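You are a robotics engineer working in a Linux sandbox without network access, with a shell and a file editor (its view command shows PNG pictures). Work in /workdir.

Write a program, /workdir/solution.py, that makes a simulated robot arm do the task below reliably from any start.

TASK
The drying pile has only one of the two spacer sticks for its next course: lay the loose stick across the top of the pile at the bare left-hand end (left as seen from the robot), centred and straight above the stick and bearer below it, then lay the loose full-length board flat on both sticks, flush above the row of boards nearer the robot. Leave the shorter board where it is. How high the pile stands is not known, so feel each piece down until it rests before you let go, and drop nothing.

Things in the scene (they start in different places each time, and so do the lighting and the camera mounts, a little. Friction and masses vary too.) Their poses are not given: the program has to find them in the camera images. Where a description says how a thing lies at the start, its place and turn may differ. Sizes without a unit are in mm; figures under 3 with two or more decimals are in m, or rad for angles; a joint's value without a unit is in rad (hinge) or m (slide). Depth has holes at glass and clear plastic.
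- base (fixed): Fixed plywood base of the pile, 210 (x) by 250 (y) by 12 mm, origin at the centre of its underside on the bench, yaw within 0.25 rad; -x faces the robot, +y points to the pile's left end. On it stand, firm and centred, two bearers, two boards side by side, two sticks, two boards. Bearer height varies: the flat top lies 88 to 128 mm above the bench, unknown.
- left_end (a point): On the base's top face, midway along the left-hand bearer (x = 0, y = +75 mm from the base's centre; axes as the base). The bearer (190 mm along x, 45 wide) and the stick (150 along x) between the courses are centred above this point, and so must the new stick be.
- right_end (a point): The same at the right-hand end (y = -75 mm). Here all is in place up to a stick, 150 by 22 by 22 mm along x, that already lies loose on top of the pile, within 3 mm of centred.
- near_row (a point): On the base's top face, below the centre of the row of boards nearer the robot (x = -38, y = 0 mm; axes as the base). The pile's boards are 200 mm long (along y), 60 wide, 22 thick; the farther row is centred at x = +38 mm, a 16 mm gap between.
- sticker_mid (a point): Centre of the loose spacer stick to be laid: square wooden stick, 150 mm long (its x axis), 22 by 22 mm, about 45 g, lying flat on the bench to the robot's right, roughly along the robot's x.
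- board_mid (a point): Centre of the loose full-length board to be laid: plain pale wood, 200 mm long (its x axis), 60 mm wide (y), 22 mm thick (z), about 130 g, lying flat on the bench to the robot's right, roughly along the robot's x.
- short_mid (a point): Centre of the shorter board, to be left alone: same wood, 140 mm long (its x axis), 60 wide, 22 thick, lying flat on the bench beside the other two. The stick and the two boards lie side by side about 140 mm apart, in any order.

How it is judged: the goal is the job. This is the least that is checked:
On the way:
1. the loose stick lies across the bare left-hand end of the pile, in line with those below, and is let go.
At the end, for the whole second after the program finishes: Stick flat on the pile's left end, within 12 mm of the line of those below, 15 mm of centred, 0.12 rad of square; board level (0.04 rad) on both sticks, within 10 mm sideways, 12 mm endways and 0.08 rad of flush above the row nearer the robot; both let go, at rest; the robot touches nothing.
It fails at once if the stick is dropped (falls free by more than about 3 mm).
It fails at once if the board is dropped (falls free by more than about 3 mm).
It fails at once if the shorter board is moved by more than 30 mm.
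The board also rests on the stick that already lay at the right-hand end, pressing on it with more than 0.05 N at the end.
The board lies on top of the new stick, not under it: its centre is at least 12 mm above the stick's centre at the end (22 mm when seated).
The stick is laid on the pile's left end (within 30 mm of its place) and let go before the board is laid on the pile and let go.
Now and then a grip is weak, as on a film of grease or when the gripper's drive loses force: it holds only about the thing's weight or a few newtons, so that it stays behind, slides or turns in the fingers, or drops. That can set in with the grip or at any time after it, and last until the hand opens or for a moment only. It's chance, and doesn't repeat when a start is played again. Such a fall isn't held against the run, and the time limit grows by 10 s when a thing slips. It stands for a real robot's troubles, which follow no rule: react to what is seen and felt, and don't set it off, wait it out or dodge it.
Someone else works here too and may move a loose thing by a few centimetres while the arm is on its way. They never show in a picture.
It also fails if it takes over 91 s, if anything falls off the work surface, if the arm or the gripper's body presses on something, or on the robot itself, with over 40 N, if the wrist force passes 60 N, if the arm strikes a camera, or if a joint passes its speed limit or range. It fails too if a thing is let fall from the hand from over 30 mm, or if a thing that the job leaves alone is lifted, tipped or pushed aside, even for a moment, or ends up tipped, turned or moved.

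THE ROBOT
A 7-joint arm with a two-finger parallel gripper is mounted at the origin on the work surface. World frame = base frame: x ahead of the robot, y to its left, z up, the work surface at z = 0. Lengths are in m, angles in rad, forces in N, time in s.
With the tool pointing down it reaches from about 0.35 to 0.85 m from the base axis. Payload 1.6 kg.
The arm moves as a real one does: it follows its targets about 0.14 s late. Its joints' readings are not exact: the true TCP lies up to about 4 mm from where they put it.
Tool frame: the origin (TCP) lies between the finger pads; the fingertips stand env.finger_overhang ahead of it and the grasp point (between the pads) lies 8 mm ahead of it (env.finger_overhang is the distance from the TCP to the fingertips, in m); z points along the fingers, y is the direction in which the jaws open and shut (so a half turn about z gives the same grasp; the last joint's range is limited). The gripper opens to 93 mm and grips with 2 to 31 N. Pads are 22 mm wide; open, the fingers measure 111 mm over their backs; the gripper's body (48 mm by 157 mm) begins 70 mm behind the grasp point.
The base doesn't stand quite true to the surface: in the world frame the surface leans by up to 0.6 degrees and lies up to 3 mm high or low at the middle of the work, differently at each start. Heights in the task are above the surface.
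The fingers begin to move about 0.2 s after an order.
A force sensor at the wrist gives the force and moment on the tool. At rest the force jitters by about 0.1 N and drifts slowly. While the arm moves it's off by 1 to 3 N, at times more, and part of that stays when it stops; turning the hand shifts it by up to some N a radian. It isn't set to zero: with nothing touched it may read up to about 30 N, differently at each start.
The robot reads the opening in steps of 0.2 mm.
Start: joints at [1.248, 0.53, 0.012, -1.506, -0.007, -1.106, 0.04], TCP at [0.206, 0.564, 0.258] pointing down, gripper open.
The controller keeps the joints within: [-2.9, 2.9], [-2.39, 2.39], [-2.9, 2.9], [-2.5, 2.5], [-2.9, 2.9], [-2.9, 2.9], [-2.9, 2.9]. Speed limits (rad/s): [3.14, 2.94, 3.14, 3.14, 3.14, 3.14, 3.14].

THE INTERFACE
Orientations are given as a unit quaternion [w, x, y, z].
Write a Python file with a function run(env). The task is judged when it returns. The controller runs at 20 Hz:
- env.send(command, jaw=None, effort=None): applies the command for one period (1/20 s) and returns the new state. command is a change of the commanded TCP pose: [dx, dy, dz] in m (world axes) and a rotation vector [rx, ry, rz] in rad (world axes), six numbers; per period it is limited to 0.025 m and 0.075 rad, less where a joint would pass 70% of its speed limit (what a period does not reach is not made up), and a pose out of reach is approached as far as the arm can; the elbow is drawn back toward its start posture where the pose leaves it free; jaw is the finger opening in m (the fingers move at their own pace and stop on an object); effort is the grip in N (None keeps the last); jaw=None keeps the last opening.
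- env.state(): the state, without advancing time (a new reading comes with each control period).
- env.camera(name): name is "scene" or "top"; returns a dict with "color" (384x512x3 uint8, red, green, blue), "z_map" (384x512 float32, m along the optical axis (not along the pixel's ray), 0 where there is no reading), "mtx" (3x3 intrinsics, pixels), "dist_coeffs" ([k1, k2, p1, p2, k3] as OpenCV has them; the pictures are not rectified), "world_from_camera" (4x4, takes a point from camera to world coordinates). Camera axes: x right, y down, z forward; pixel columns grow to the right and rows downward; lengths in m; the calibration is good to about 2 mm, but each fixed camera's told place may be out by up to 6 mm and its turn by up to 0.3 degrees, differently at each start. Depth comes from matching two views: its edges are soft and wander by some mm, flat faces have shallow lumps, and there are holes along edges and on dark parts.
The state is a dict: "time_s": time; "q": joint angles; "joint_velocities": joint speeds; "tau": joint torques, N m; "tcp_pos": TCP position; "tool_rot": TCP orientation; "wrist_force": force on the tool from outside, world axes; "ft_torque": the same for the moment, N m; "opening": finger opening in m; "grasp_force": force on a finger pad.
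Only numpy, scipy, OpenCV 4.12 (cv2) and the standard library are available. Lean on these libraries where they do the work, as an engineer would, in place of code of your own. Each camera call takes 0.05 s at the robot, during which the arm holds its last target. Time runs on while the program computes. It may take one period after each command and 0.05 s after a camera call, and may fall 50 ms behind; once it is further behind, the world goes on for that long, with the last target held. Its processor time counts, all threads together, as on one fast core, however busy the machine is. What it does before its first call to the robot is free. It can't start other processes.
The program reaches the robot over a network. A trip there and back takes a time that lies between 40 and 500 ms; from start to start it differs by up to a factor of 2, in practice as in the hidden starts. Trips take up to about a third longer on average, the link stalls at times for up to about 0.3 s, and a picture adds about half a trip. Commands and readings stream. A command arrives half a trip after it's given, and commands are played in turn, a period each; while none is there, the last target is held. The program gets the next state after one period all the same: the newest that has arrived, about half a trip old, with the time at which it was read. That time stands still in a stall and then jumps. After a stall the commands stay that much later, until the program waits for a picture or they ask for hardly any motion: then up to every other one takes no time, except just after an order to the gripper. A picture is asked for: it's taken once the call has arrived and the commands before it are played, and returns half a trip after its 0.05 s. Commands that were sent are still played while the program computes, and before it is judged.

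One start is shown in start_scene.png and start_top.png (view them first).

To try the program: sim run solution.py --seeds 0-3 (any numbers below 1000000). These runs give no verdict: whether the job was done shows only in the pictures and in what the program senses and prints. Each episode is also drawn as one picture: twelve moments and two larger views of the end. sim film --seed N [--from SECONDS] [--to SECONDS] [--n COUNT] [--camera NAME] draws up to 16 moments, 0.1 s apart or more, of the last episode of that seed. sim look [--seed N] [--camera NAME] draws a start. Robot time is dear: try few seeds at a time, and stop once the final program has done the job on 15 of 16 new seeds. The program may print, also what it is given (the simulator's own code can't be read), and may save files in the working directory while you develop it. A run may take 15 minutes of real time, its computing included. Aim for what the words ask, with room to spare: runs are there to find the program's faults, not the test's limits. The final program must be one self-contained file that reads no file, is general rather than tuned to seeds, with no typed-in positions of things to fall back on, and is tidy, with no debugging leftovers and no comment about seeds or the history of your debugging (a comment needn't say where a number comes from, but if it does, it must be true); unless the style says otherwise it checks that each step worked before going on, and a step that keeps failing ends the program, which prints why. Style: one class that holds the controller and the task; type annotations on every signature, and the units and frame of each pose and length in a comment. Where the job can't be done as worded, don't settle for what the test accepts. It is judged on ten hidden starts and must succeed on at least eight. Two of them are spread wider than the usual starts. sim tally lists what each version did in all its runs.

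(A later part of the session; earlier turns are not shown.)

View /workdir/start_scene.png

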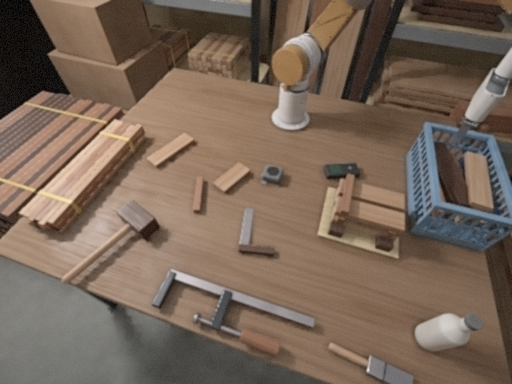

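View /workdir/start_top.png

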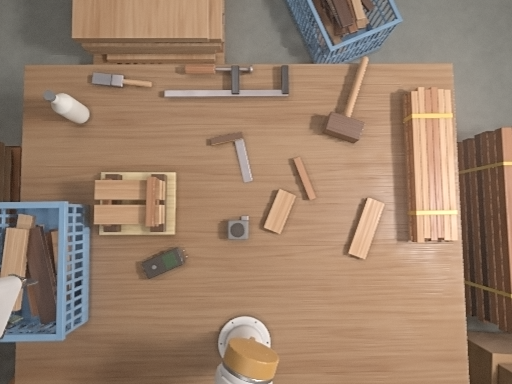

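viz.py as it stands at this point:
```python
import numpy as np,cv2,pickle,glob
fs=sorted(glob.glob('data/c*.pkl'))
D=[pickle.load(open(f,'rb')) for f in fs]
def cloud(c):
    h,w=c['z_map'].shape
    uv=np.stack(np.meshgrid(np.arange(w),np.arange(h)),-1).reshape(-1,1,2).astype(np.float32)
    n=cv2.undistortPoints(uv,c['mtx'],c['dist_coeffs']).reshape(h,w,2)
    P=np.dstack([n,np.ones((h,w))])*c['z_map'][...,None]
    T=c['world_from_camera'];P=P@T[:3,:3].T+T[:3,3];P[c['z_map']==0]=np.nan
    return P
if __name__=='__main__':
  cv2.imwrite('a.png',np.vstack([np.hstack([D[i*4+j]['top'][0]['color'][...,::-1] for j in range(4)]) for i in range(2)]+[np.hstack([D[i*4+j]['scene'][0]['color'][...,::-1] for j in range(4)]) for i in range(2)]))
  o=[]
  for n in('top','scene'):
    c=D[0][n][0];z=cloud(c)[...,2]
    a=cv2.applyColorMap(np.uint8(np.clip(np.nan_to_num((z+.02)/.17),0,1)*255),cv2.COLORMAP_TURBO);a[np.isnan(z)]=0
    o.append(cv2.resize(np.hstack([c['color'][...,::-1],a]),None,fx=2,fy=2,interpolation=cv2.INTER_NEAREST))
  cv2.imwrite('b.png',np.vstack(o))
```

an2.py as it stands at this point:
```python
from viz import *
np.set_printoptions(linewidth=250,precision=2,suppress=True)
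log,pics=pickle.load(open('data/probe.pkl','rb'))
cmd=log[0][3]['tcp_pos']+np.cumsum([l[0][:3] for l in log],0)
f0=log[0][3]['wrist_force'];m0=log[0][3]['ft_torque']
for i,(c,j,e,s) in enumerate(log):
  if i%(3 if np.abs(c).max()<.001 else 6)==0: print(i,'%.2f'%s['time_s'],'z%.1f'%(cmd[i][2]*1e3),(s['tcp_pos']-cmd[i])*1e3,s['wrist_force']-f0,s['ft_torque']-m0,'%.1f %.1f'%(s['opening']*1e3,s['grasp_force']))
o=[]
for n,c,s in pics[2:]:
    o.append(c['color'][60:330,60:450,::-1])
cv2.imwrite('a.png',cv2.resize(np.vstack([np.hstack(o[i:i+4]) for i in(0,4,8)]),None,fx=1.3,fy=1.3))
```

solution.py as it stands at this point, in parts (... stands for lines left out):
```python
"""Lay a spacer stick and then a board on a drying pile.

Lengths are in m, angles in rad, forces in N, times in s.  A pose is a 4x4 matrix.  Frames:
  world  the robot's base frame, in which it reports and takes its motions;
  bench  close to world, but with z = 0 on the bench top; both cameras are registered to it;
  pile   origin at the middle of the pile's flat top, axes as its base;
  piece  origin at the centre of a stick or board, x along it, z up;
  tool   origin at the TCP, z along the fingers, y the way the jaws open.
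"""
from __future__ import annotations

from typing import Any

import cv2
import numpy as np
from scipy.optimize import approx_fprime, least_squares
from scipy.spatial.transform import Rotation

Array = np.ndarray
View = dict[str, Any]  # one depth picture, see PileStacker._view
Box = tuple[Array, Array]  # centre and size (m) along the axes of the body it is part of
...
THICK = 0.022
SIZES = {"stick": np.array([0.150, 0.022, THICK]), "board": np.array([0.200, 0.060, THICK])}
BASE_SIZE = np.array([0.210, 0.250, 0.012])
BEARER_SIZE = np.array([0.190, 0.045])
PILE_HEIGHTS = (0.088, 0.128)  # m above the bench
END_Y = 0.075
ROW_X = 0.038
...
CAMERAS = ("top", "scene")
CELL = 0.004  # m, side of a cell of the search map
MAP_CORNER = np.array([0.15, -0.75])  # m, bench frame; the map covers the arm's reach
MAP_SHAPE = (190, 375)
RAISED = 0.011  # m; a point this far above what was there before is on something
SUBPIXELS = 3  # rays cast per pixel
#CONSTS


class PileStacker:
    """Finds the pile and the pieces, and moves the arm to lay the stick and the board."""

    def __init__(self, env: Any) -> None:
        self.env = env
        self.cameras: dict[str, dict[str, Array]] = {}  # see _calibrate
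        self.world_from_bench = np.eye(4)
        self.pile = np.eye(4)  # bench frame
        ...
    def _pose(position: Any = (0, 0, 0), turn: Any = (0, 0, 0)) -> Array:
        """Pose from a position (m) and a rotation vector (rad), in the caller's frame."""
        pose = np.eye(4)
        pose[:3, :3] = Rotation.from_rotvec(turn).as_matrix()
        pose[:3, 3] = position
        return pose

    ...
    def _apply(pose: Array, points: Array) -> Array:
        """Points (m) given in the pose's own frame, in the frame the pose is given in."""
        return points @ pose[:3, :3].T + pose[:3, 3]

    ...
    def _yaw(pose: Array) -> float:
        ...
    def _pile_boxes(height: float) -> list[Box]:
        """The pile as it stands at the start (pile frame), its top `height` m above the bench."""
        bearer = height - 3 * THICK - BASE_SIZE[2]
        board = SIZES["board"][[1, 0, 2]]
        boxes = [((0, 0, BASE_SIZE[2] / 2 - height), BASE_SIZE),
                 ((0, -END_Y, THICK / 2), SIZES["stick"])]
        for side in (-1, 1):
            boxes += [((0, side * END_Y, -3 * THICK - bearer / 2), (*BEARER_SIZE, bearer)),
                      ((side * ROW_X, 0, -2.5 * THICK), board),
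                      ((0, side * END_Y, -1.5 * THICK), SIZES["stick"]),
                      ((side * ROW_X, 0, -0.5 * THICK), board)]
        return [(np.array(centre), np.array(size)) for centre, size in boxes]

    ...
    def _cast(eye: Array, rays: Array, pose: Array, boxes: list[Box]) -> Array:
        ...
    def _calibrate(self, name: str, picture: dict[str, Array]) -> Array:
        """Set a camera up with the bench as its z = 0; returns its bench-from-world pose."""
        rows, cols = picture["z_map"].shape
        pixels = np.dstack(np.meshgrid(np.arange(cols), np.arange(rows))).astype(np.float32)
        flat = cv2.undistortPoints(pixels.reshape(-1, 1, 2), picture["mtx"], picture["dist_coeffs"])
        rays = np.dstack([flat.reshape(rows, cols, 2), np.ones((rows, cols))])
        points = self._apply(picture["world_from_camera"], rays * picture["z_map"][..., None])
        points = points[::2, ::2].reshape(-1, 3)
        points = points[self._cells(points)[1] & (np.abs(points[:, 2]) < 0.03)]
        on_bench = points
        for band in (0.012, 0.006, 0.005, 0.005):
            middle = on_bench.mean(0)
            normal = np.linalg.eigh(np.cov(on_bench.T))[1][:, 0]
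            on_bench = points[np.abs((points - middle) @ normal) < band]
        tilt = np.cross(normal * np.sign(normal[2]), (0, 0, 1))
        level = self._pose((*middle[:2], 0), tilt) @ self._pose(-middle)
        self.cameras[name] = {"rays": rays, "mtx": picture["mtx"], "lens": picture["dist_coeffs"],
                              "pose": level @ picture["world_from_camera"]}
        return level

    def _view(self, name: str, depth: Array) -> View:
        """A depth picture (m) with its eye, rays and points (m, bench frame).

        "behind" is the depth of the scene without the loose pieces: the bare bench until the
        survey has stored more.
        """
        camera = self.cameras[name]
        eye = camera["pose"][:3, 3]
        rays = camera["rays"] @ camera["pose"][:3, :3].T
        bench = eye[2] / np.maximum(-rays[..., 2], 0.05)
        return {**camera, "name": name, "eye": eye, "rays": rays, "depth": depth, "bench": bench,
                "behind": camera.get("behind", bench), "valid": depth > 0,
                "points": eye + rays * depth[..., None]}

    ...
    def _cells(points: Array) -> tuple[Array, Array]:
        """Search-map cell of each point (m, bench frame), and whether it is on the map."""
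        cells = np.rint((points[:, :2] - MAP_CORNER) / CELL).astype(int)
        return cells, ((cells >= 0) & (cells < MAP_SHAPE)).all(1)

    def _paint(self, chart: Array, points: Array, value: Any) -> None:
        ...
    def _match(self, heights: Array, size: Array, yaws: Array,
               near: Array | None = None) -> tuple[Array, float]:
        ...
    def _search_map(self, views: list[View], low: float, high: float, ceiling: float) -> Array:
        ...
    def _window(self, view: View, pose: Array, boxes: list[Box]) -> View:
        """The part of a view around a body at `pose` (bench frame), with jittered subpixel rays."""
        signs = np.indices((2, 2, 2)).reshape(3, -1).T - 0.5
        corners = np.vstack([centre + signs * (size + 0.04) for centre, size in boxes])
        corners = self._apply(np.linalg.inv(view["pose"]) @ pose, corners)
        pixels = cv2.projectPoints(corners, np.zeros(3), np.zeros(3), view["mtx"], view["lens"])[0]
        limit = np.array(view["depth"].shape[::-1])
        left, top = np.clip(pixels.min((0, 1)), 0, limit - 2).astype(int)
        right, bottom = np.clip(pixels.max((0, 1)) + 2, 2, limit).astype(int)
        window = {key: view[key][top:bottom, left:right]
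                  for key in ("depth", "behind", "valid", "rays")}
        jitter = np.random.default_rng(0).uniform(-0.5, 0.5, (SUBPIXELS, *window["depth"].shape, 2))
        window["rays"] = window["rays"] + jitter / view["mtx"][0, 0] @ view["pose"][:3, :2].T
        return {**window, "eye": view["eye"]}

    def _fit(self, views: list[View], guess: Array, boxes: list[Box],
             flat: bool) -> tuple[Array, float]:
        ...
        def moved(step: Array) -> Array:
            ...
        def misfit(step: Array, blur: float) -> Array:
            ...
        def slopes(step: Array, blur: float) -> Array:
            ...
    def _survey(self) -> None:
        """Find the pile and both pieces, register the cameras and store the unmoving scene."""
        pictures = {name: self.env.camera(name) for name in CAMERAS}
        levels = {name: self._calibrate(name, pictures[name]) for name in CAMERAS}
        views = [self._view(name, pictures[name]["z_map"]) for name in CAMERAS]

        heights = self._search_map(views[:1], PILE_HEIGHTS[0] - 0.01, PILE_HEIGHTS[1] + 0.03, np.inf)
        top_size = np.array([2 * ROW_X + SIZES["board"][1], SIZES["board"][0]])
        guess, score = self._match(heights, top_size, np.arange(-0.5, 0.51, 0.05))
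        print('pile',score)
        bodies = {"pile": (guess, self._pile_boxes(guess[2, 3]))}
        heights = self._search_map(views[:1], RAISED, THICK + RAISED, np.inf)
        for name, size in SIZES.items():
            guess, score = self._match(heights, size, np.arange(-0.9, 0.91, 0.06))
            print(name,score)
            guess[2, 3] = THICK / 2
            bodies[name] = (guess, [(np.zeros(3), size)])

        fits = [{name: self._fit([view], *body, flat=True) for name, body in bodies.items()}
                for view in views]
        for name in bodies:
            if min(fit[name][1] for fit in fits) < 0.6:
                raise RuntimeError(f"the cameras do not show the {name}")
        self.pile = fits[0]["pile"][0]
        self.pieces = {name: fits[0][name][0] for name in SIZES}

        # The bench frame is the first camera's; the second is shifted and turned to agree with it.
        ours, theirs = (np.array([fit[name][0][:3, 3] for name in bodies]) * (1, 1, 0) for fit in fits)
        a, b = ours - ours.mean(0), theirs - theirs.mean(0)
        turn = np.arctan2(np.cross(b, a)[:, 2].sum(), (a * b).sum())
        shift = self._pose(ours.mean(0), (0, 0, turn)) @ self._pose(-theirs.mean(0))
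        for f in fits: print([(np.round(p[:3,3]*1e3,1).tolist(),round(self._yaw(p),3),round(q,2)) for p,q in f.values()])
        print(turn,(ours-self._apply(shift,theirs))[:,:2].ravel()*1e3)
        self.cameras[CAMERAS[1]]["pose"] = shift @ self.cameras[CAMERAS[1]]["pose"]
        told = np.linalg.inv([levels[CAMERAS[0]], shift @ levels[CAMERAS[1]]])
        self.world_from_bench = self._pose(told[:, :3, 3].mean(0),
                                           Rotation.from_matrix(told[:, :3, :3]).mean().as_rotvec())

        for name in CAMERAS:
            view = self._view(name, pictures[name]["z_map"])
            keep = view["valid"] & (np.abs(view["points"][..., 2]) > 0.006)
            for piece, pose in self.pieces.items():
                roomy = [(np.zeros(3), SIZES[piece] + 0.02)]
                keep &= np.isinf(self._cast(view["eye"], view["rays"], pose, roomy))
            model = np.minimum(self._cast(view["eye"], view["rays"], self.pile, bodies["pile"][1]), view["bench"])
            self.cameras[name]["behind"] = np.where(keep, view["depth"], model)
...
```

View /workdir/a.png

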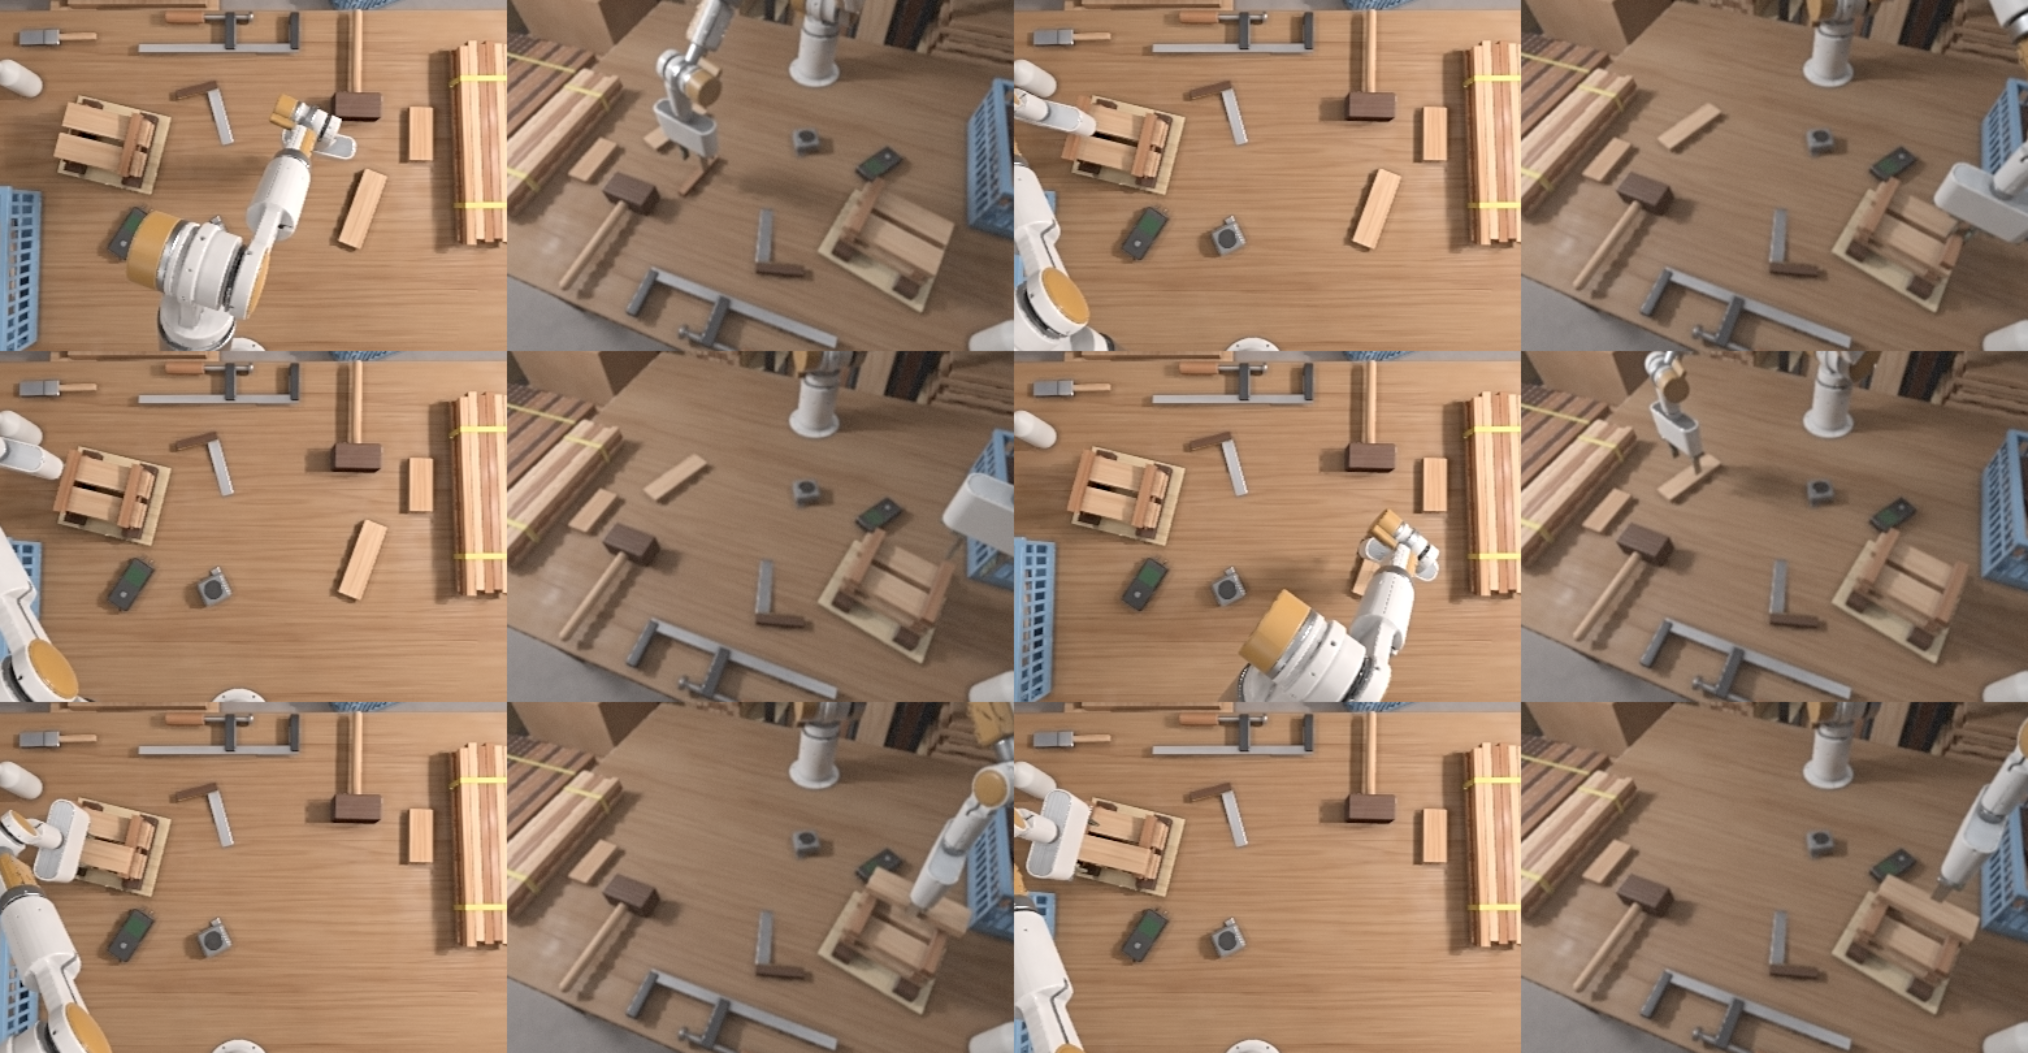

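```bash
cd /workdir; cat > solution.py <<'E'
"""Lay a spacer stick and then a board on a drying pile.

Pile and pieces are found by fitting box models to the two depth cameras.  Each piece is looked at
again just before it is gripped, measured in the hand above its place, felt down until it rests,
let go, and checked.  A piece that slipped or lies badly is picked up again.

Lengths are in m, angles in rad, forces in N, times in s.  A pose is a 4x4 matrix.  Frames:
  world  the robot's base frame, in which it reports and takes its motions;
  bench  close to world, but with z = 0 on the bench top; both cameras are registered to it;
  pile   origin at the middle of the pile's flat top, axes as its base;
  piece  origin at the centre of a stick or board, x along it, z up;
  tool   origin at the TCP, z along the fingers, y the way the jaws open.
"""
from __future__ import annotations

from typing import Any

import cv2
import numpy as np
from scipy.optimize import least_squares
from scipy.spatial.transform import Rotation

Array = np.ndarray
View = dict[str, Any]  # one depth picture, see PileStacker._view
Box = tuple[Array, Array]  # centre and size (m) along the axes of the body it is part of

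# The job: sizes in m along each thing's own axes, places in m in the pile frame.
THICK = 0.022
SIZES = {"stick": np.array([0.150, 0.022, THICK]), "board": np.array([0.200, 0.060, THICK])}
BASE_SIZE = np.array([0.210, 0.250, 0.012])
BEARER_SIZE = np.array([0.190, 0.045])
PILE_HEIGHTS = (0.088, 0.128)  # m above the bench
END_Y = 0.075
ROW_X = 0.038
PLACE_ERROR = 0.006  # m, along and across; a piece seen further from its place is laid again
TURN_ERROR = 0.05  # rad, likewise
ATTEMPTS = 5  # per piece

# Vision.
CAMERAS = ("top", "scene")
CELL = 0.004  # m, side of a cell of the search map
MAP_CORNER = np.array([0.15, -0.75])  # m, bench frame; the map covers the arm's reach
MAP_SHAPE = (190, 375)
RAISED = 0.011  # m; a point this far above the unmoving scene is on something loose
SUBPIXELS = 3  # rays cast per pixel
GOOD_FIT = 0.7  # least share of a model's pixels that must agree with the pictures

# The hand: lengths in m, tool frame.
FINGER = np.array([0.022, 0.009])  # width (x) and thickness (y)
BODY = np.array([0.048, 0.157])  # extent in x and y
BODY_BACK = 0.062  # from the TCP back to the body
MAX_OPENING = 0.093
TIP_CLEARANCE = 0.005  # fingertips above the underside of a gripped piece
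GRIP = 20.0  # N

# Motion.
PERIOD = 0.05  # s
FAST, SLOW, FEEL = 0.35, 0.08, 0.0035  # mean speeds, m/s
TURN_SPEED = 0.8  # mean, rad/s
TRAVEL_HEIGHT = 0.095  # m, TCP above the pile's top
TOUCH = 1.5  # N, rise in wrist force that means contact
BUMP = 15.0  # N, change in wrist force that stops a free move


class PileStacker:
    """Finds the pile and the pieces, and moves the arm to lay the stick and the board."""

    def __init__(self, env: Any) -> None:
        self.env = env
        self.state = env.state()
        self.cameras: dict[str, dict[str, Array]] = {}  # see _calibrate
        self.world_from_bench = np.eye(4)
        self.bench_felt = False  # whether world_from_bench has its height from a touch
        self.pile = np.eye(4)  # pose, bench frame
        self.pieces: dict[str, Array] = {}  # poses as last seen, bench frame
        self.target = self._tcp()  # commanded TCP pose, world frame
        self.start = self._tcp()  # TCP pose with the arm out of the cameras' way, world frame
        self.holding: str | None = None
        self.in_hand = np.eye(4)  # pose of the held piece, tool frame

    # ------------------------------------------------------------------ geometry

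    @staticmethod
    def _pose(position: Any = (0, 0, 0), turn: Any = (0, 0, 0)) -> Array:
        """Pose from a position (m) and a rotation vector (rad), in the caller's frame."""
        pose = np.eye(4)
        pose[:3, :3] = Rotation.from_rotvec(turn).as_matrix()
        pose[:3, 3] = position
        return pose

    @staticmethod
    def _apply(pose: Array, points: Array) -> Array:
        """Points (m) given in the pose's own frame, in the frame the pose is given in."""
        return points @ pose[:3, :3].T + pose[:3, 3]

    @staticmethod
    def _turn(start: Array, end: Array) -> Array:
        """Rotation vector (rad) from one pose to another, in the frame both are given in."""
        return Rotation.from_matrix(end[:3, :3] @ start[:3, :3].T).as_rotvec()

    def _raised(self, pose: Array, height: float) -> Array:
        """A pose (bench frame) lifted by `height` m."""
        return self._pose((0, 0, height)) @ pose

    def _aligned(self, pose: Array, direction: Array) -> Array:
        """A piece's pose, end for end if that brings x nearer `direction` (same frame)."""
        return pose if pose[:3, 0] @ direction >= 0 else pose @ self._pose(turn=(0, 0, np.pi))

    def _place(self, name: str) -> Array:
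        """Pose (bench frame) at which a piece belongs."""
        if name == "stick":
            return self.pile @ self._pose((0, END_Y, THICK / 2))
        return self.pile @ self._pose((-ROW_X, 0, 1.5 * THICK), (0, 0, np.pi / 2))

    def _deviation(self, pose: Array, goal: Array) -> tuple[Array, Array]:
        """Shift (m) and turn (rad) of a piece from `goal`, along the goal's axes; one frame."""
        relative = np.linalg.inv(goal) @ self._aligned(pose, goal[:3, 0])
        return relative[:3, 3], self._turn(np.eye(4), relative)

    @staticmethod
    def _piece_boxes(name: str, margin: float = 0.0) -> list[Box]:
        """A piece (piece frame), grown by `margin` m all round."""
        return [(np.zeros(3), SIZES[name] + 2 * margin)]

    @staticmethod
    def _pile_boxes(height: float) -> list[Box]:
        """The pile as it stands at the start (pile frame), its top `height` m above the bench."""
        bearer = height - 3 * THICK - BASE_SIZE[2]
        board = SIZES["board"][[1, 0, 2]]
        boxes = [((0, 0, BASE_SIZE[2] / 2 - height), BASE_SIZE),
                 ((0, -END_Y, THICK / 2), SIZES["stick"])]
        for side in (-1, 1):
            boxes += [((0, side * END_Y, -3 * THICK - bearer / 2), (*BEARER_SIZE, bearer)),
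                      ((side * ROW_X, 0, -2.5 * THICK), board),
                      ((0, side * END_Y, -1.5 * THICK), SIZES["stick"]),
                      ((side * ROW_X, 0, -0.5 * THICK), board)]
        return [(np.array(centre), np.array(size)) for centre, size in boxes]

    def _hand_boxes(self, opening: float, margin: float) -> list[Box]:
        """Fingers `opening` m apart and the body (tool frame), grown by `margin` m all round."""
        tip, body_length = self.env.finger_overhang, 0.15
        boxes = [((0, side * (opening + FINGER[1]) / 2, (tip - BODY_BACK) / 2),
                  (*FINGER, tip + BODY_BACK)) for side in (-1, 1)]
        boxes.append(((0, 0, -BODY_BACK - body_length / 2), (*BODY, body_length)))
        return [(np.array(centre), np.array(size) + 2 * margin) for centre, size in boxes]

    def _inside(self, points: Array, pose: Array, boxes: list[Box]) -> Array:
        """Which points (m) lie in a body at `pose`, both in the bench frame."""
        local = self._apply(np.linalg.inv(pose), points)
        return np.any([(np.abs(local - centre) < size / 2).all(-1) for centre, size in boxes], 0)

    @staticmethod
    def _cast(view: View, pose: Array, boxes: list[Box]) -> Array:
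        """Depth (m) at which each ray of a view meets a body at `pose` (bench frame), or inf."""
        eye = (view["eye"] - pose[:3, 3]) @ pose[:3, :3]
        slope = 1 / (pose[:3, :3].T @ view["rays"].reshape(-1, 3).T + 1e-9).astype(np.float32)
        depth = np.full(slope.shape[1], np.inf, np.float32)
        for centre, size in boxes:
            middle = (centre - eye).astype(np.float32)[:, None] * slope
            half = np.abs((size / 2).astype(np.float32)[:, None] * slope)
            enter, leave = (middle - half).max(0), (middle + half).min(0)
            np.minimum(depth, enter, out=depth, where=enter < leave)
        return depth.reshape(view["rays"].shape[:-1])

    # ------------------------------------------------------------------ vision

    def _calibrate(self, name: str, picture: dict[str, Array]) -> Array:
        """Set a camera up with the bench as its z = 0; returns its bench-from-world pose."""
        rows, cols = picture["z_map"].shape
        pixels = np.dstack(np.meshgrid(np.arange(cols), np.arange(rows))).astype(np.float32)
        flat = cv2.undistortPoints(pixels.reshape(-1, 1, 2), picture["mtx"], picture["dist_coeffs"])
        rays = np.dstack([flat.reshape(rows, cols, 2), np.ones((rows, cols))])  # camera frame
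        points = self._apply(picture["world_from_camera"], rays * picture["z_map"][..., None])
        points = points[::2, ::2].reshape(-1, 3)
        points = points[self._cells(points)[1] & (np.abs(points[:, 2]) < 0.03)]
        on_bench = points
        for band in (0.012, 0.006, 0.005, 0.005):
            middle = on_bench.mean(0)
            normal = np.linalg.eigh(np.cov(on_bench.T))[1][:, 0]
            on_bench = points[np.abs((points - middle) @ normal) < band]
        tilt = np.cross(normal * np.sign(normal[2]), (0, 0, 1))
        level = self._pose((*middle[:2], 0), tilt) @ self._pose(-middle)
        self.cameras[name] = {"rays": rays, "mtx": picture["mtx"], "lens": picture["dist_coeffs"],
                              "pose": level @ picture["world_from_camera"]}  # bench frame
        return level

    def _view(self, name: str, depth: Array) -> View:
        """A depth picture (m) with its eye, rays and points (m, bench frame).

        "behind" is the depth of the scene without the stick and the board: the bare bench until
        the survey has stored more.
        """
        camera = self.cameras[name]
        eye = camera["pose"][:3, 3]
        rays = camera["rays"] @ camera["pose"][:3, :3].T
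        behind = camera.get("behind", eye[2] / np.maximum(-rays[..., 2], 0.05))
        return {**camera, "eye": eye, "rays": rays, "depth": depth, "behind": behind,
                "valid": depth > 0, "points": eye + rays * depth[..., None]}

    def _look(self, name: str) -> list[View]:
        """Views for finding one piece: the robot masked out, the other piece in the background."""
        self._settle()
        depths = [self.env.camera(camera)["z_map"] for camera in CAMERAS]
        views = [self._view(camera, depth) for camera, depth in zip(CAMERAS, depths)]
        tool = self._tool()
        hand = self._hand_boxes(self.state["opening"], 0.009)
        for view in views:
            arm = view["valid"] & (view["points"][..., 2] > tool[2, 3] + BODY_BACK)
            view["valid"] &= cv2.dilate(arm.astype(np.uint8), np.ones((5, 5))) == 0
            view["valid"] &= np.isinf(self._cast(view, tool, hand))
            for other in SIZES.keys() - {name}:
                depth = self._cast(view, self.pieces[other], self._piece_boxes(other))
                view["behind"] = np.minimum(view["behind"], depth)
        return views

    @staticmethod
    def _cells(points: Array) -> tuple[Array, Array]:
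        """Search-map cell of each point (m, bench frame), and whether it is on the map."""
        cells = np.rint((points[:, :2] - MAP_CORNER) / CELL).astype(int)
        return cells, ((cells >= 0) & (cells < MAP_SHAPE)).all(1)

    def _search_map(self, views: list[View], low: float, high: float) -> Array:
        """Heights (m, bench frame) of what stands out from the background between `low` and `high`.

        A cell is zero where anything else is seen, and nan where nothing is.
        """
        heights = np.full(MAP_SHAPE, np.nan)
        for view in views:
            z = view["points"][..., 2]
            rise = (view["depth"] - view["behind"]) * view["rays"][..., 2]
            value = z * ((rise > RAISED) & (z > low) & (z < high))
            cells, on_map = self._cells(view["points"][view["valid"]])
            np.fmax.at(heights, tuple(cells[on_map].T), value[view["valid"]][on_map])
        return heights

    def _match(self, heights: Array, size: Array, yaws: Array, near: Array | None = None) -> Array:
        """Top-face pose (bench frame) of the best free-standing rectangle of `size` (m) on a map.

        `near` (m, bench frame) limits the search to its surroundings.
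        """
        on, off = (heights > 0).astype(np.float32), (heights == 0).astype(np.float32)
        grid = MAP_CORNER + CELL * np.moveaxis(np.indices(MAP_SHAPE), 0, -1)  # m, bench frame
        too_far = False if near is None else np.linalg.norm(grid - near[:2], axis=2) > 0.08
        radius = int((np.hypot(*size[:2]) / 2 + 0.03) / CELL)
        dx, dy = CELL * np.mgrid[-radius:radius + 1, -radius:radius + 1]
        candidates = []
        for yaw in yaws:
            along = np.abs(dx * np.cos(yaw) + dy * np.sin(yaw)) - size[0] / 2
            across = np.abs(dy * np.cos(yaw) - dx * np.sin(yaw)) - size[1] / 2
            body = (along < 0) & (across < -0.002)
            sides = (along < 0) & (np.abs(across - 0.012) < 0.006)
            ends = (across < 0) & (np.abs(along - 0.014) < 0.008)
            inner, outer = body / body.sum(), sides / sides.sum() + ends / ends.sum()
            score = (cv2.filter2D(on, -1, inner - outer, borderType=cv2.BORDER_CONSTANT)
                     - cv2.filter2D(off, -1, 2 * inner, borderType=cv2.BORDER_CONSTANT))
            score = np.where(too_far, -np.inf, score)
            candidates.append((score.max(), score.argmax(), yaw, body))
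        _, index, yaw, body = max(candidates, key=lambda candidate: candidate[0])
        row, col = np.unravel_index(index, MAP_SHAPE)
        under = np.pad(heights, radius)[row:row + len(body), col:col + len(body)]
        top = body & (under > 0)
        if top.sum() < 10:
            return self._pose((*grid[row, col], 0), (0, 0, yaw))
        along = (dx * np.cos(yaw) + dy * np.sin(yaw))[top]
        plane = np.c_[along, np.ones(len(along))]
        slope, height = least_squares(lambda p: plane @ p - under[top], (0, np.median(under[top])),
                                      loss="cauchy", f_scale=0.003).x
        pitch = self._pose(turn=(0, -np.arctan(slope), 0))
        return self._pose((*grid[row, col], height), (0, 0, yaw)) @ pitch

    def _window(self, view: View, pose: Array, boxes: list[Box]) -> View:
        """The part of a view around a body at `pose` (bench frame), with jittered subpixel rays."""
        signs = np.indices((2, 2, 2)).reshape(3, -1).T - 0.5
        corners = np.vstack([centre + signs * (size + 0.04) for centre, size in boxes])
        corners = self._apply(np.linalg.inv(view["pose"]) @ pose, corners)  # m, camera frame
        pixels = cv2.projectPoints(corners, np.zeros(3), np.zeros(3), view["mtx"], view["lens"])[0]
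        limit = np.array(view["depth"].shape[::-1])
        left, top = np.clip(pixels.min((0, 1)), 0, limit - 2).astype(int)
        right, bottom = np.clip(pixels.max((0, 1)) + 2, 2, limit).astype(int)
        window = {key: view[key][top:bottom, left:right]
                  for key in ("depth", "behind", "valid", "rays")}
        jitter = np.random.default_rng(0).uniform(-0.5, 0.5, (SUBPIXELS, *window["depth"].shape, 2))
        window["rays"] = window["rays"] + jitter / view["mtx"][0, 0] @ view["pose"][:3, :2].T
        return {**window, "eye": view["eye"]}

    def _fit(self, views: list[View], guess: Array, boxes: list[Box], pitch: bool = True) -> Array:
        """Pose (bench frame) near `guess` at which a body's rendered depth matches the views."""
        windows = [self._window(view, guess, boxes) for view in views]

        def moved(step: Array) -> Array:
            """`step` is a shift, a yaw and a pitch, each in m of travel at about the body's end."""
            return guess @ self._pose(step[:3], np.array([0, step[4] if pitch else 0, step[3]]) / 0.08)

        def misfit(step: Array, blur: float) -> Array:
            pose, errors = moved(step), []
            for window in windows:
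                behind = window["behind"]
                depth = np.minimum(self._cast(window, pose, boxes), behind).mean(0)
                soft = behind + cv2.GaussianBlur(depth - behind, (0, 0), 0.7)
                error = np.tanh((soft - window["depth"]) / 0.02) * window["valid"]
                errors.append(cv2.GaussianBlur(error, (0, 0), blur)[::2, ::2].ravel())
            return np.concatenate(errors)

        def slopes(step: Array, blur: float) -> Array:
            """Differences over 2 mm, as the rendering is not smooth on a finer scale."""
            return np.stack([misfit(step + nudge, blur) - misfit(step - nudge, blur)
                             for nudge in 0.001 * np.eye(len(step))], 1) / 0.002

        step = np.zeros(5 if pitch else 4)
        for blur in (2.5, 0.8):
            step = least_squares(misfit, step, slopes, args=(blur,), x_scale=0.01, ftol=2e-3,
                                 max_nfev=8).x
        return moved(step)

    def _agreement(self, views: list[View], pose: Array, boxes: list[Box]) -> float:
        """Share of the unhidden pixels of a body at `pose` (bench frame) that have its depth."""
        agree = shown = 0
        for view in views:
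            window = self._window(view, pose, boxes)
            depth = self._cast(window, pose, boxes).max(0)
            inner = cv2.erode(np.isfinite(depth).astype(np.uint8), np.ones((2, 2))) > 0
            beyond = (window["depth"] - depth)[inner & window["valid"]]
            agree += np.sum(np.abs(beyond) < 0.008)
            shown += np.sum(beyond > -0.03)
        return agree / max(shown, 40)

    def _find(self, name: str, views: list[View], near: Array | None) -> Array | None:
        """Pose (bench frame) of a piece around the pose `near` (bench frame), or anywhere."""
        heights = self._search_map(views, RAISED, np.inf)
        if near is None:
            top = self._match(heights, SIZES[name], np.arange(-np.pi / 2, np.pi / 2, 0.07))
        else:
            yaws = np.arctan2(near[1, 0], near[0, 0]) + np.arange(-0.56, 0.57, 0.07)
            top = self._match(heights, SIZES[name], yaws, near[:3, 3])
        boxes = self._piece_boxes(name)
        pose = self._fit(views, top @ self._pose((0, 0, -THICK / 2)), boxes)
        seen = pose[2, 3] > THICK / 4 and self._agreement(views, pose, boxes) > GOOD_FIT
        return pose if seen else None

    def _locate(self, name: str) -> list[View]:
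        """Update the pose of a piece that is not in the hand; returns the views that show it."""
        for out_of_the_way in (False, True):
            if out_of_the_way:
                self._travel(np.linalg.inv(self.world_from_bench) @ self.start)
            views = self._look(name)
            for near in (self.pieces[name], None):
                pose = self._find(name, views, near)
                if pose is not None:
                    self.pieces[name] = pose
                    return views
        raise RuntimeError(f"the {name} is not to be seen lying on its face anywhere in reach")

    def _measure_in_hand(self, name: str) -> bool:
        """Update the held piece's pose from new pictures; False if it is no longer held."""
        views, tool, boxes = self._look(name), self._tool(), self._piece_boxes(name)
        if self._lost():
            return False
        pose = self._fit(views, tool @ self.in_hand, boxes)
        if self._agreement(views, pose, boxes) < GOOD_FIT:
            guesses = [tool @ self.in_hand @ self._pose((0, 0, -drop), (0, pitch, 0))
                       for pitch in np.arange(-1.5, 1.6, 0.1) for drop in (0, 0.01)]
            best = max(guesses, key=lambda guess: self._agreement(views, guess, boxes))
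            pose = self._fit(views, best, boxes)
            if self._agreement(views, pose, boxes) < GOOD_FIT:
                raise RuntimeError(f"the {name} is felt in the hand but can't be made out there")
        self.pieces[name] = pose
        # The pads fix yaw and roll better than the cameras can; a slight pitch is noise.
        seen = np.linalg.inv(tool) @ pose
        pitch = np.arctan2(seen[2, 0], seen[0, 0])
        self.in_hand = (self._pose(seen[:3, 3], (np.pi, 0, 0))
                        @ self._pose(turn=(0, pitch if abs(pitch) > 0.02 else 0, 0)))
        return True

    def _survey(self) -> None:
        """Find the pile and both pieces, register the cameras and store the unmoving scene."""
        pictures = {name: self.env.camera(name) for name in CAMERAS}
        levels = [self._calibrate(name, pictures[name]) for name in CAMERAS]
        views = [self._view(name, pictures[name]["z_map"]) for name in CAMERAS]

        heights = self._search_map(views[:1], PILE_HEIGHTS[0] - RAISED, PILE_HEIGHTS[1] + 1.5 * THICK)
        top_size = np.array([2 * ROW_X + SIZES["board"][1], SIZES["board"][0]])
        top = self._match(heights, top_size, np.arange(-0.5, 0.51, 0.05))
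        tops = {"pile": (top, top[2, 3], self._pile_boxes(top[2, 3]))}
        heights = self._search_map(views[:1], RAISED, THICK + RAISED)
        for name, size in SIZES.items():
            top = self._match(heights, size, np.arange(-0.9, 0.91, 0.06))
            tops[name] = (top, THICK / 2, self._piece_boxes(name))
        fits = {}  # each body's pose in each camera's own bench frame
        for name, (top, z, boxes) in tops.items():
            guess = self._pose((*top[:2, 3], z), (0, 0, np.arctan2(top[1, 0], top[0, 0])))
            fits[name] = [self._fit([view], guess, boxes, pitch=False) for view in views]
            if min(self._agreement([v], pose, boxes) for v, pose in zip(views, fits[name])) < GOOD_FIT:
                raise RuntimeError(f"the cameras do not show the {name}")

        # The bench frame is the first camera's; the second is shifted and turned to agree with it.
        first, second = np.array(list(fits.values()))[:, :, :3, 3].swapaxes(0, 1) * (1, 1, 0)
        a, b = first - first.mean(0), second - second.mean(0)
        turn = np.arctan2(np.cross(b, a)[:, 2].sum(), (a * b).sum())
        shift = self._pose(first.mean(0), (0, 0, turn)) @ self._pose(-second.mean(0))
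        self.cameras[CAMERAS[1]]["pose"] = shift @ self.cameras[CAMERAS[1]]["pose"]
        self.world_from_bench = self._mean(*np.linalg.inv([levels[0], shift @ levels[1]]))
        self.pieces = {name: self._mean(one, shift @ two) for name, (one, two) in fits.items()}
        self.pile = self.pieces.pop("pile")

        for name in CAMERAS:
            view = self._view(name, pictures[name]["z_map"])
            keep = view["valid"] & (np.abs(view["points"][..., 2]) > 0.006)
            for piece, pose in self.pieces.items():
                keep &= np.isinf(self._cast(view, pose, self._piece_boxes(piece, 0.008)))
            model = np.minimum(self._cast(view, self.pile, tops["pile"][2]), view["behind"])
            self.cameras[name]["behind"] = np.where(keep, view["depth"], model)

    def _mean(self, one: Array, two: Array) -> Array:
        """The pose halfway between two poses, in the frame both are given in."""
        turn = Rotation.from_matrix([one[:3, :3], two[:3, :3]]).mean().as_rotvec()
        return self._pose((one[:3, 3] + two[:3, 3]) / 2, turn)

    # ------------------------------------------------------------------ motion

    def _tcp(self) -> Array:
        """Measured TCP pose, world frame."""
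        turn = Rotation.from_quat(np.roll(self.state["tool_rot"], -1)).as_rotvec()
        return self._pose(self.state["tcp_pos"], turn)

    def _tool(self) -> Array:
        """Commanded TCP pose, bench frame."""
        return np.linalg.inv(self.world_from_bench) @ self.target

    def _send(self, pose: Array, jaw: float | None = None) -> None:
        """Command a TCP pose (world frame) and a finger opening (m) for one period."""
        step = np.r_[pose[:3, 3] - self.target[:3, 3], self._turn(self.target, pose)]
        self.state = self.env.send(step, jaw=jaw, effort=None if jaw is None else GRIP)
        self.target = pose

    def _lost(self) -> bool:
        """Whether the fingers have closed past the piece they should hold."""
        return self.holding is not None and self.state["opening"] < SIZES[self.holding][1] - 0.005

    def _settle(self) -> None:
        """Wait until the arm stands still at its target."""
        still = 0
        for _ in range(40):
            self._send(self.target)
            there = np.linalg.norm(self.state["tcp_pos"] - self.target[:3, 3]) < 0.003
            still = still + 1 if there and np.abs(self.state["joint_velocities"]).max() < 0.02 else 0
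            if still == 2:
                return
        raise RuntimeError("the arm does not reach its target")

    def _resting_force(self) -> float:
        """Upward wrist force (N, world frame) with the arm still, sensor offset included."""
        self._settle()
        readings = []
        for _ in range(4):
            self._send(self.target)
            readings.append(self.state["wrist_force"][2])
        return float(np.mean(readings))

    def _move(self, goal: Array, speed: float, jaw: float | None = None) -> bool:
        """Move the TCP smoothly to `goal` (bench frame), round the robot's base, at `speed` m/s.

        Returns False if it stopped early because the held piece was lost.
        """
        start, goal = self.target, self.world_from_bench @ goal
        turn = self._turn(start, goal)
        ends = [np.array([np.hypot(x, y), np.arctan2(y, x), z])
                for x, y, z in (start[:3, 3], goal[:3, 3])]
        length = np.linalg.norm((ends[1] - ends[0]) * (1, max(ends[0][0], ends[1][0]), 1))
        duration = max(1.5 * length / speed, 1.3 * np.linalg.norm(turn) / TURN_SPEED,
                       1.5 * np.sqrt(length), 0.2)
        force = self.state["wrist_force"]
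        for phase in np.linspace(0, np.pi, int(duration / PERIOD) + 2)[1:]:
            share = (1 - np.cos(phase)) / 2
            radius, bearing, z = ends[0] + share * (ends[1] - ends[0])
            pose = self._pose(turn=share * turn) @ start
            pose[:3, 3] = radius * np.cos(bearing), radius * np.sin(bearing), z
            self._send(pose, jaw)
            if self._lost():
                return False
            change = self.state["wrist_force"] - force
            if max(np.hypot(*change[:2]), change[2]) > BUMP:
                self._send(self._tcp())
                raise RuntimeError("the hand ran into something")
        return True

    def _travel(self, goal: Array, jaw: float | None = None) -> bool:
        """Go up, across above the pile, and down to `goal` (bench frame); returns as _move does."""
        here = self._tool()
        if np.linalg.norm(goal[:2, 3] - here[:2, 3]) > 0.08:
            height = max(self.pile[2, 3] + TRAVEL_HEIGHT, here[2, 3], goal[2, 3])
            for pose, opening in ((here, None), (goal, jaw)):
                if not self._move(self._raised(pose, height - pose[2, 3]), FAST, opening):
                    return False
        return self._move(goal, FAST, jaw)

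    def _feel_down(self, reach: float, free: float) -> bool:
        """Creep down at most `reach` m, until the wrist force rises from `free` N; True if it did."""
        floor = self.target[2, 3] - reach  # m, world frame
        while self.target[2, 3] > floor and not self._lost():
            read_at = self.state["time_s"]
            self._send(self._pose((0, 0, -FEEL * PERIOD)) @ self.target)
            for _ in range(20):  # no further down while the link stalls
                if self.state["time_s"] > read_at:
                    break
                self._send(self.target)
            if self.state["wrist_force"][2] > free + TOUCH:
                # The commands run ahead of the readings: take back all but a light press.
                press = self.target.copy()
                press[2, 3] = max(self.state["tcp_pos"][2] - 0.0005, press[2, 3])
                self._send(press)
                if self._resting_force() > free + TOUCH / 2:
                    return True
        return self._resting_force() > free + TOUCH / 2

    def _close(self, name: str) -> bool:
        """Close the fingers; True if they hold something as wide as the piece, firmly."""
        firm = 0
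        for _ in range(30):
            self._send(self.target, jaw=0.0)
            fits = abs(self.state["opening"] - SIZES[name][1]) < 0.003
            firm = firm + 1 if fits and self.state["grasp_force"] > GRIP / 2 else 0
            if firm == 4:
                return True
        return False

    def _open(self, opening: float) -> None:
        """Open the fingers to `opening` m and wait for them."""
        self.holding = None
        for _ in range(50):
            self._send(self.target, jaw=opening)
            if self.state["opening"] > opening - 0.003:
                return
        raise RuntimeError("the fingers do not open")

    # ------------------------------------------------------------------ the task

    def _grip_pose(self, piece: Array, along: float = 0.0) -> Array:
        """TCP pose that grips a piece `along` m from its middle (both bench frame)."""
        piece = self._aligned(piece, np.array([*piece[:2, 3], 0]))
        height = self.env.finger_overhang + TIP_CLEARANCE - THICK / 2
        return piece @ self._pose((along, 0, height), (np.pi, 0, 0))

    def _choose_grip(self, name: str, views: list[View]) -> tuple[Array, float]:
        """TCP pose (bench frame) and opening (m) at which the open hand touches nothing."""
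        piece, width = self.pieces[name], SIZES[name][1]
        points = np.vstack([view["eye"] + (view["rays"] * np.where(
            view["valid"], view["depth"], view["behind"])[..., None]).reshape(-1, 3) for view in views])
        points = points[np.linalg.norm(points - piece[:3, 3], axis=1) < 0.25]
        points = points[~self._inside(points, piece, self._piece_boxes(name, 0.007))]
        for spare in (0.033, 0.018):
            for along in (0, 0.02, -0.02, 0.04, -0.04):
                grip = self._grip_pose(piece, along)
                hand = self._hand_boxes(width + spare, 0.005)
                if self._inside(points, self._raised(grip, 0.009), hand).sum() < 5:
                    return grip, width + spare
        raise RuntimeError(f"there is no room for the fingers beside the {name}")

    def _pick(self, name: str) -> bool:
        """Grip a piece where it now lies and lift it; False if it did not come along."""
        opening = min(SIZES[name][1] + 0.033, MAX_OPENING)
        for _ in range(4):
            expected = self.pieces[name]
            self._travel(self._raised(self._grip_pose(expected), 0.045), opening)
            views = self._locate(name)
            shift, turn = self._deviation(self.pieces[name], expected)
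            above = np.linalg.norm((self._tool() - self.pieces[name])[:2, 3]) < 0.04
            if above and np.linalg.norm(shift) < 0.008 and abs(turn[2]) < 0.1:
                break
            print(f"The {name} has moved; following it.")
        else:
            raise RuntimeError(f"the {name} does not stay where it was seen")
        piece = self.pieces[name]
        on_bench = piece[2, 3] < THICK / 2 + 0.004 and abs(piece[2, 0]) < 0.05
        if on_bench:
            yaw = np.arctan2(piece[1, 0], piece[0, 0])
            piece = self.pieces[name] = self._pose((*piece[:2, 3], THICK / 2), (0, 0, yaw))
        grip, opening = self._choose_grip(name, views)
        self._move(self._raised(grip, 0.035), FAST, opening)
        if on_bench and not self.bench_felt:
            self._feel_bench(grip)
        self._move(grip, SLOW)
        self._settle()
        if not self._close(name):
            print(f"No firm grip on the {name}.")
            self._open(opening)
            return False
        self.holding = name
        self.in_hand = np.linalg.inv(grip) @ self._aligned(piece, grip[:3, 0])
        gripped, source = self.in_hand, grip @ self.in_hand
        if not (self._move(self._raised(grip, 0.03), SLOW) and self._measure_in_hand(name)):
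            return False
        shift, turn = self._deviation(self.in_hand, gripped)
        if shift[2] < -0.007 or abs(turn[1]) > 0.15:
            print(f"The {name} slid in the fingers; setting it down for a new grip.")
            self._set_down(name, source)
            return False
        return True

    def _feel_bench(self, grip: Array) -> None:
        """Touch the bench with the open fingers below `grip` (bench frame) to learn its height."""
        self._move(self._raised(grip, 0.010 - TIP_CLEARANCE), SLOW)
        if not self._feel_down(0.022, self._resting_force()):
            raise RuntimeError("the bench is not felt where the cameras show it")
        error = self._tool()[2, 3] - self.env.finger_overhang + 0.0005
        self.world_from_bench = self._raised(self.world_from_bench, error)
        self.bench_felt = True

    def _hold_at(self, pose: Array) -> Array:
        """TCP pose that brings the held piece to `pose` (both bench frame)."""
        tool = pose @ np.linalg.inv(self.in_hand)
        if tool[2, 2] > -np.cos(0.8):
            raise RuntimeError(f"the {self.holding} has turned too far in the fingers to be laid")
        return tool

    def _set_down(self, name: str, goal: Array) -> bool:
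        """Feel the held piece down to `goal` (bench frame) and let go; False if it was lost."""
        gap = 0.012  # m under the piece for the last look
        for _ in range(4):
            before = self.in_hand
            if not (self._move(self._hold_at(self._raised(goal, gap)), SLOW)
                    and self._measure_in_hand(name)):
                return False
            shift, turn = self._deviation(self.in_hand, before)
            if np.linalg.norm(shift) > 0.006 or abs(turn[1]) > 0.06:
                continue
            if not self._move(self._hold_at(self._raised(goal, 0.004)), SLOW):
                return False
            felt = self._feel_down(0.009, self._resting_force())
            if not self._measure_in_hand(name):
                return False
            shift, turn = self._deviation(self.pieces[name], goal)
            # A weak grip lets the piece ride up in the fingers without a force to speak of.
            rests = shift[2] < (0.004 if felt else 0.0015)
            if rests and abs(turn[1]) < 0.03:
                self._open(SIZES[name][1] + 0.018)
                return True
            print(f"The {name} does not rest flat yet; lifting it to try again.")
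        raise RuntimeError(f"the {name} does not come to rest flat")

    def _lay(self, name: str) -> bool:
        """Carry the held piece to its place and set it down; False if it was lost."""
        goal = self._place(name)
        above = self._raised(goal, self.pile[2, 3] + TRAVEL_HEIGHT - THICK / 2 - goal[2, 3])
        return (self._travel(self._hold_at(above)) and self._measure_in_hand(name)
                and self._set_down(name, goal))

    def _withdraw(self, name: str) -> None:
        """Lift the empty hand clear, to where the cameras can see under it."""
        if self.holding:
            print(f"The {name} slipped out of the fingers.")
            self.holding = None
            self.pieces[name] = self._tool() @ self.in_hand
        here = self._tool()
        self._move(self._raised(here, min(0.07, self.start[2, 3] - here[2, 3])), FAST)

    def _in_place(self, name: str) -> bool:
        """Whether a piece, as last seen, lies flat where it belongs."""
        shift, turn = self._deviation(self.pieces[name], self._place(name))
        return bool(np.abs(shift).max() < PLACE_ERROR and abs(turn[2]) < TURN_ERROR
                    and abs(turn[1]) < 0.03)

    def _stack(self, name: str) -> None:
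        """Pick, lay and check a piece until it lies in its place."""
        for _ in range(ATTEMPTS):
            if self._pick(name):
                self._lay(name)
            self._withdraw(name)
            self._locate(name)
            if self._in_place(name):
                print(f"The {name} is in place.")
                return
        raise RuntimeError(f"the {name} is not in place after {ATTEMPTS} attempts")

    def run(self) -> None:
        """Do the job, or print why it had to stop."""
        try:
            self._survey()
            self._stack("stick")
            self._stack("board")
        except RuntimeError as error:
            print(f"Stopped: {error}.")


def run(env: Any) -> None:
    """Entry point."""
    PileStacker(env).run()
E
cat > dev_tail.py <<'E'

import pickle, time as _time
np.set_printoptions(precision=1,suppress=True,linewidth=200)
class Rec:
    def __init__(s,e): s.e=e;s.log=[];s.pics=[];s.finger_overhang=e.finger_overhang;s.weak=False
    def state(s): return s.e.state()
    def send(s,c,jaw=None,effort=None):
        r=s.e.send(c,jaw=jaw,effort=effort);s.log.append((np.array(c),jaw,effort,r))
        w=bool(s.p.holding) and r['grasp_force']<15
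        if w!=s.weak: print('  %.2f weak=%s f=%.1f op=%.1f'%(r['time_s'],w,r['grasp_force'],r['opening']*1e3));s.weak=w
        return r
    def camera(s,n):
        c=s.e.camera(n);s.pics.append((n,c,s.e.state(),s.p.target.copy(),s.p.holding));return c
class Dev(PileStacker):
    def say(s,*a): print('  %.1f'%s.env.state()['time_s'],*a)
    def _agreement(s,*a):
        s.q=super()._agreement(*a);return s.q
    def _locate(s,n):
        o=s.pieces[n];r=super()._locate(n);a,b=s._deviation(s.pieces[n],o);c,d=s._deviation(s.pieces[n],s._place(n))
        s.say('loc',n,'q%.2f'%s.q,'moved',a*1e3,b*1e3,*(('PLACE',c*1e3,d*1e3) if np.linalg.norm(c)<.06 else ()));return r
    def _measure_in_hand(s,n):
        r=super()._measure_in_hand(n);h=np.linalg.inv(s._tool())@s.pieces[n]
        s.say('hand',r,'q%.2f'%s.q,h[:3,3]*1e3,h[1:3,0]*1e3);return r
    def _feel_down(s,reach,free):
        z=s.target[2,3];r=super()._feel_down(reach,free);s.say('feel',r,'%.1fmm'%((z-s.target[2,3])*1e3),'F%.1f'%(s.state['wrist_force'][2]-free));return r
def run(env):
    env=Rec(env);p=Dev(env);env.p=p
    try: p.run()
    finally:
        k='%d'%(env.pics[0][1]['world_from_camera'][0,3]*1e6);print('key',k)
        pickle.dump((env.log,env.pics),open('/workdir/data/r%s.pkl'%k,'wb'))
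E
cat > off2.py <<'E'
from viz import *
import time, solution as S
np.set_printoptions(linewidth=250,precision=1,suppress=True)
log,pics=pickle.load(open('data/probe.pkl','rb'))
class E:
    finger_overhang=.019
    i=0
    def camera(s,n): s.i+=1;assert pics[s.i-1][0]==n;return pics[s.i-1][1]
    def state(s): return pics[s.i][2]
e=E();p=S.PileStacker(e);p._survey();p._settle=lambda:None
def st(): p.state=e.state();p.target=p._tcp()
for n in('stick','board'):
    st();o=p.pieces[n];t=time.process_time();v=p._locate(n);print(n,np.array(p._deviation(p.pieces[n],o)).ravel()*1e3,time.process_time()-t,p._agreement(v,p.pieces[n],p._piece_boxes(n)))
    g,op=p._choose_grip(n,v);print(op);p.in_hand=np.linalg.inv(g)@p._aligned(p.pieces[n],g[:3,0]);print(p.in_hand[:3,3]*1e3)
    st();t=time.process_time();p._measure_in_hand(n);print((np.linalg.inv(p._tool())@p.pieces[n])[:3]*1e3,time.process_time()-t)
    st();v=p._locate(n);print(np.array(p._deviation(p.pieces[n],p._place(n))).ravel()*1e3,p._agreement(v,p.pieces[n],p._piece_boxes(n)))
for d in D:
    class E2:
        finger_overhang=.019
        def camera(s,n): return d[n][0]
        def state(s): return d['s']
    p=S.PileStacker(E2());p._survey();print(p.pile[:3,3]*1e3,[p.pieces[k][:3,3]*1e3 for k in p.pieces])
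E
OMP_NUM_THREADS=1 python3 off2.py
```

```text
stick [ 0.6 -0.6  1.3 -2.1 47.9 34.4] 0.5059859939999996 1.0
0.055
[ 0.  0. 13.]
[[  999.7    24.3    -5.5     0.4]
 [   24.3  -999.7    -0.1    -3. ]
 [   -5.5    -0.1 -1000.     10.4]] 0.23826445700000054
[ 0.4  3.3  0.9 -0.2 -8.7 -5. ] 0.9745508982035929
board [ 0.8 -0.1 -0.1  0.1  8.3 21.4] 0.7632840190000003 0.996969696969697
0.093
[ 0.  0. 13.]
[[  999.7   -25.5     5.4     2.4]
 [  -25.5  -999.7    -0.1     1.7]
 [    5.4    -0.1 -1000.     13.2]] 0.48291519500000035
[ 3.3 -3.5 -0.6  0.1 -6.4 14. ] 0.9734513274336283
[450.8 249.8  97. ] [array([ 419.8, -159.5,   11.3]), array([577.3,   2. ,  10.7])]
[458.2 305.1 106.7] [array([ 551.6, -310.9,   10.9]), array([ 528.1, -107.4,   10.5])]
[627.3 279.1 119.2] [array([586.1, -27.6,  10.8]), array([ 408.5, -271.1,   10.5])]
[587.7 326.2 111.9] [array([ 556.1, -175.5,   10.4]), array([ 416.7, -316.7,   10.6])]
[503.2 323.7 104.3] [array([ 348.9, -251.7,   10.2]), array([ 515.7, -168.2,   10.9])]
[624.7 242.4  89.7] [array([454.6, -62. ,  10.8]), array([ 488.9, -252.4,   10.6])]
[480.9 307.9 114.3] [array([ 488.6, -477.7,   11.2]), array([615.1,  23.3,  10.5])]
[519.6 211.7 118.8] [array([ 463.7, -151.4,   10.6]), array([ 470.1, -280.8,   10.2])]
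```

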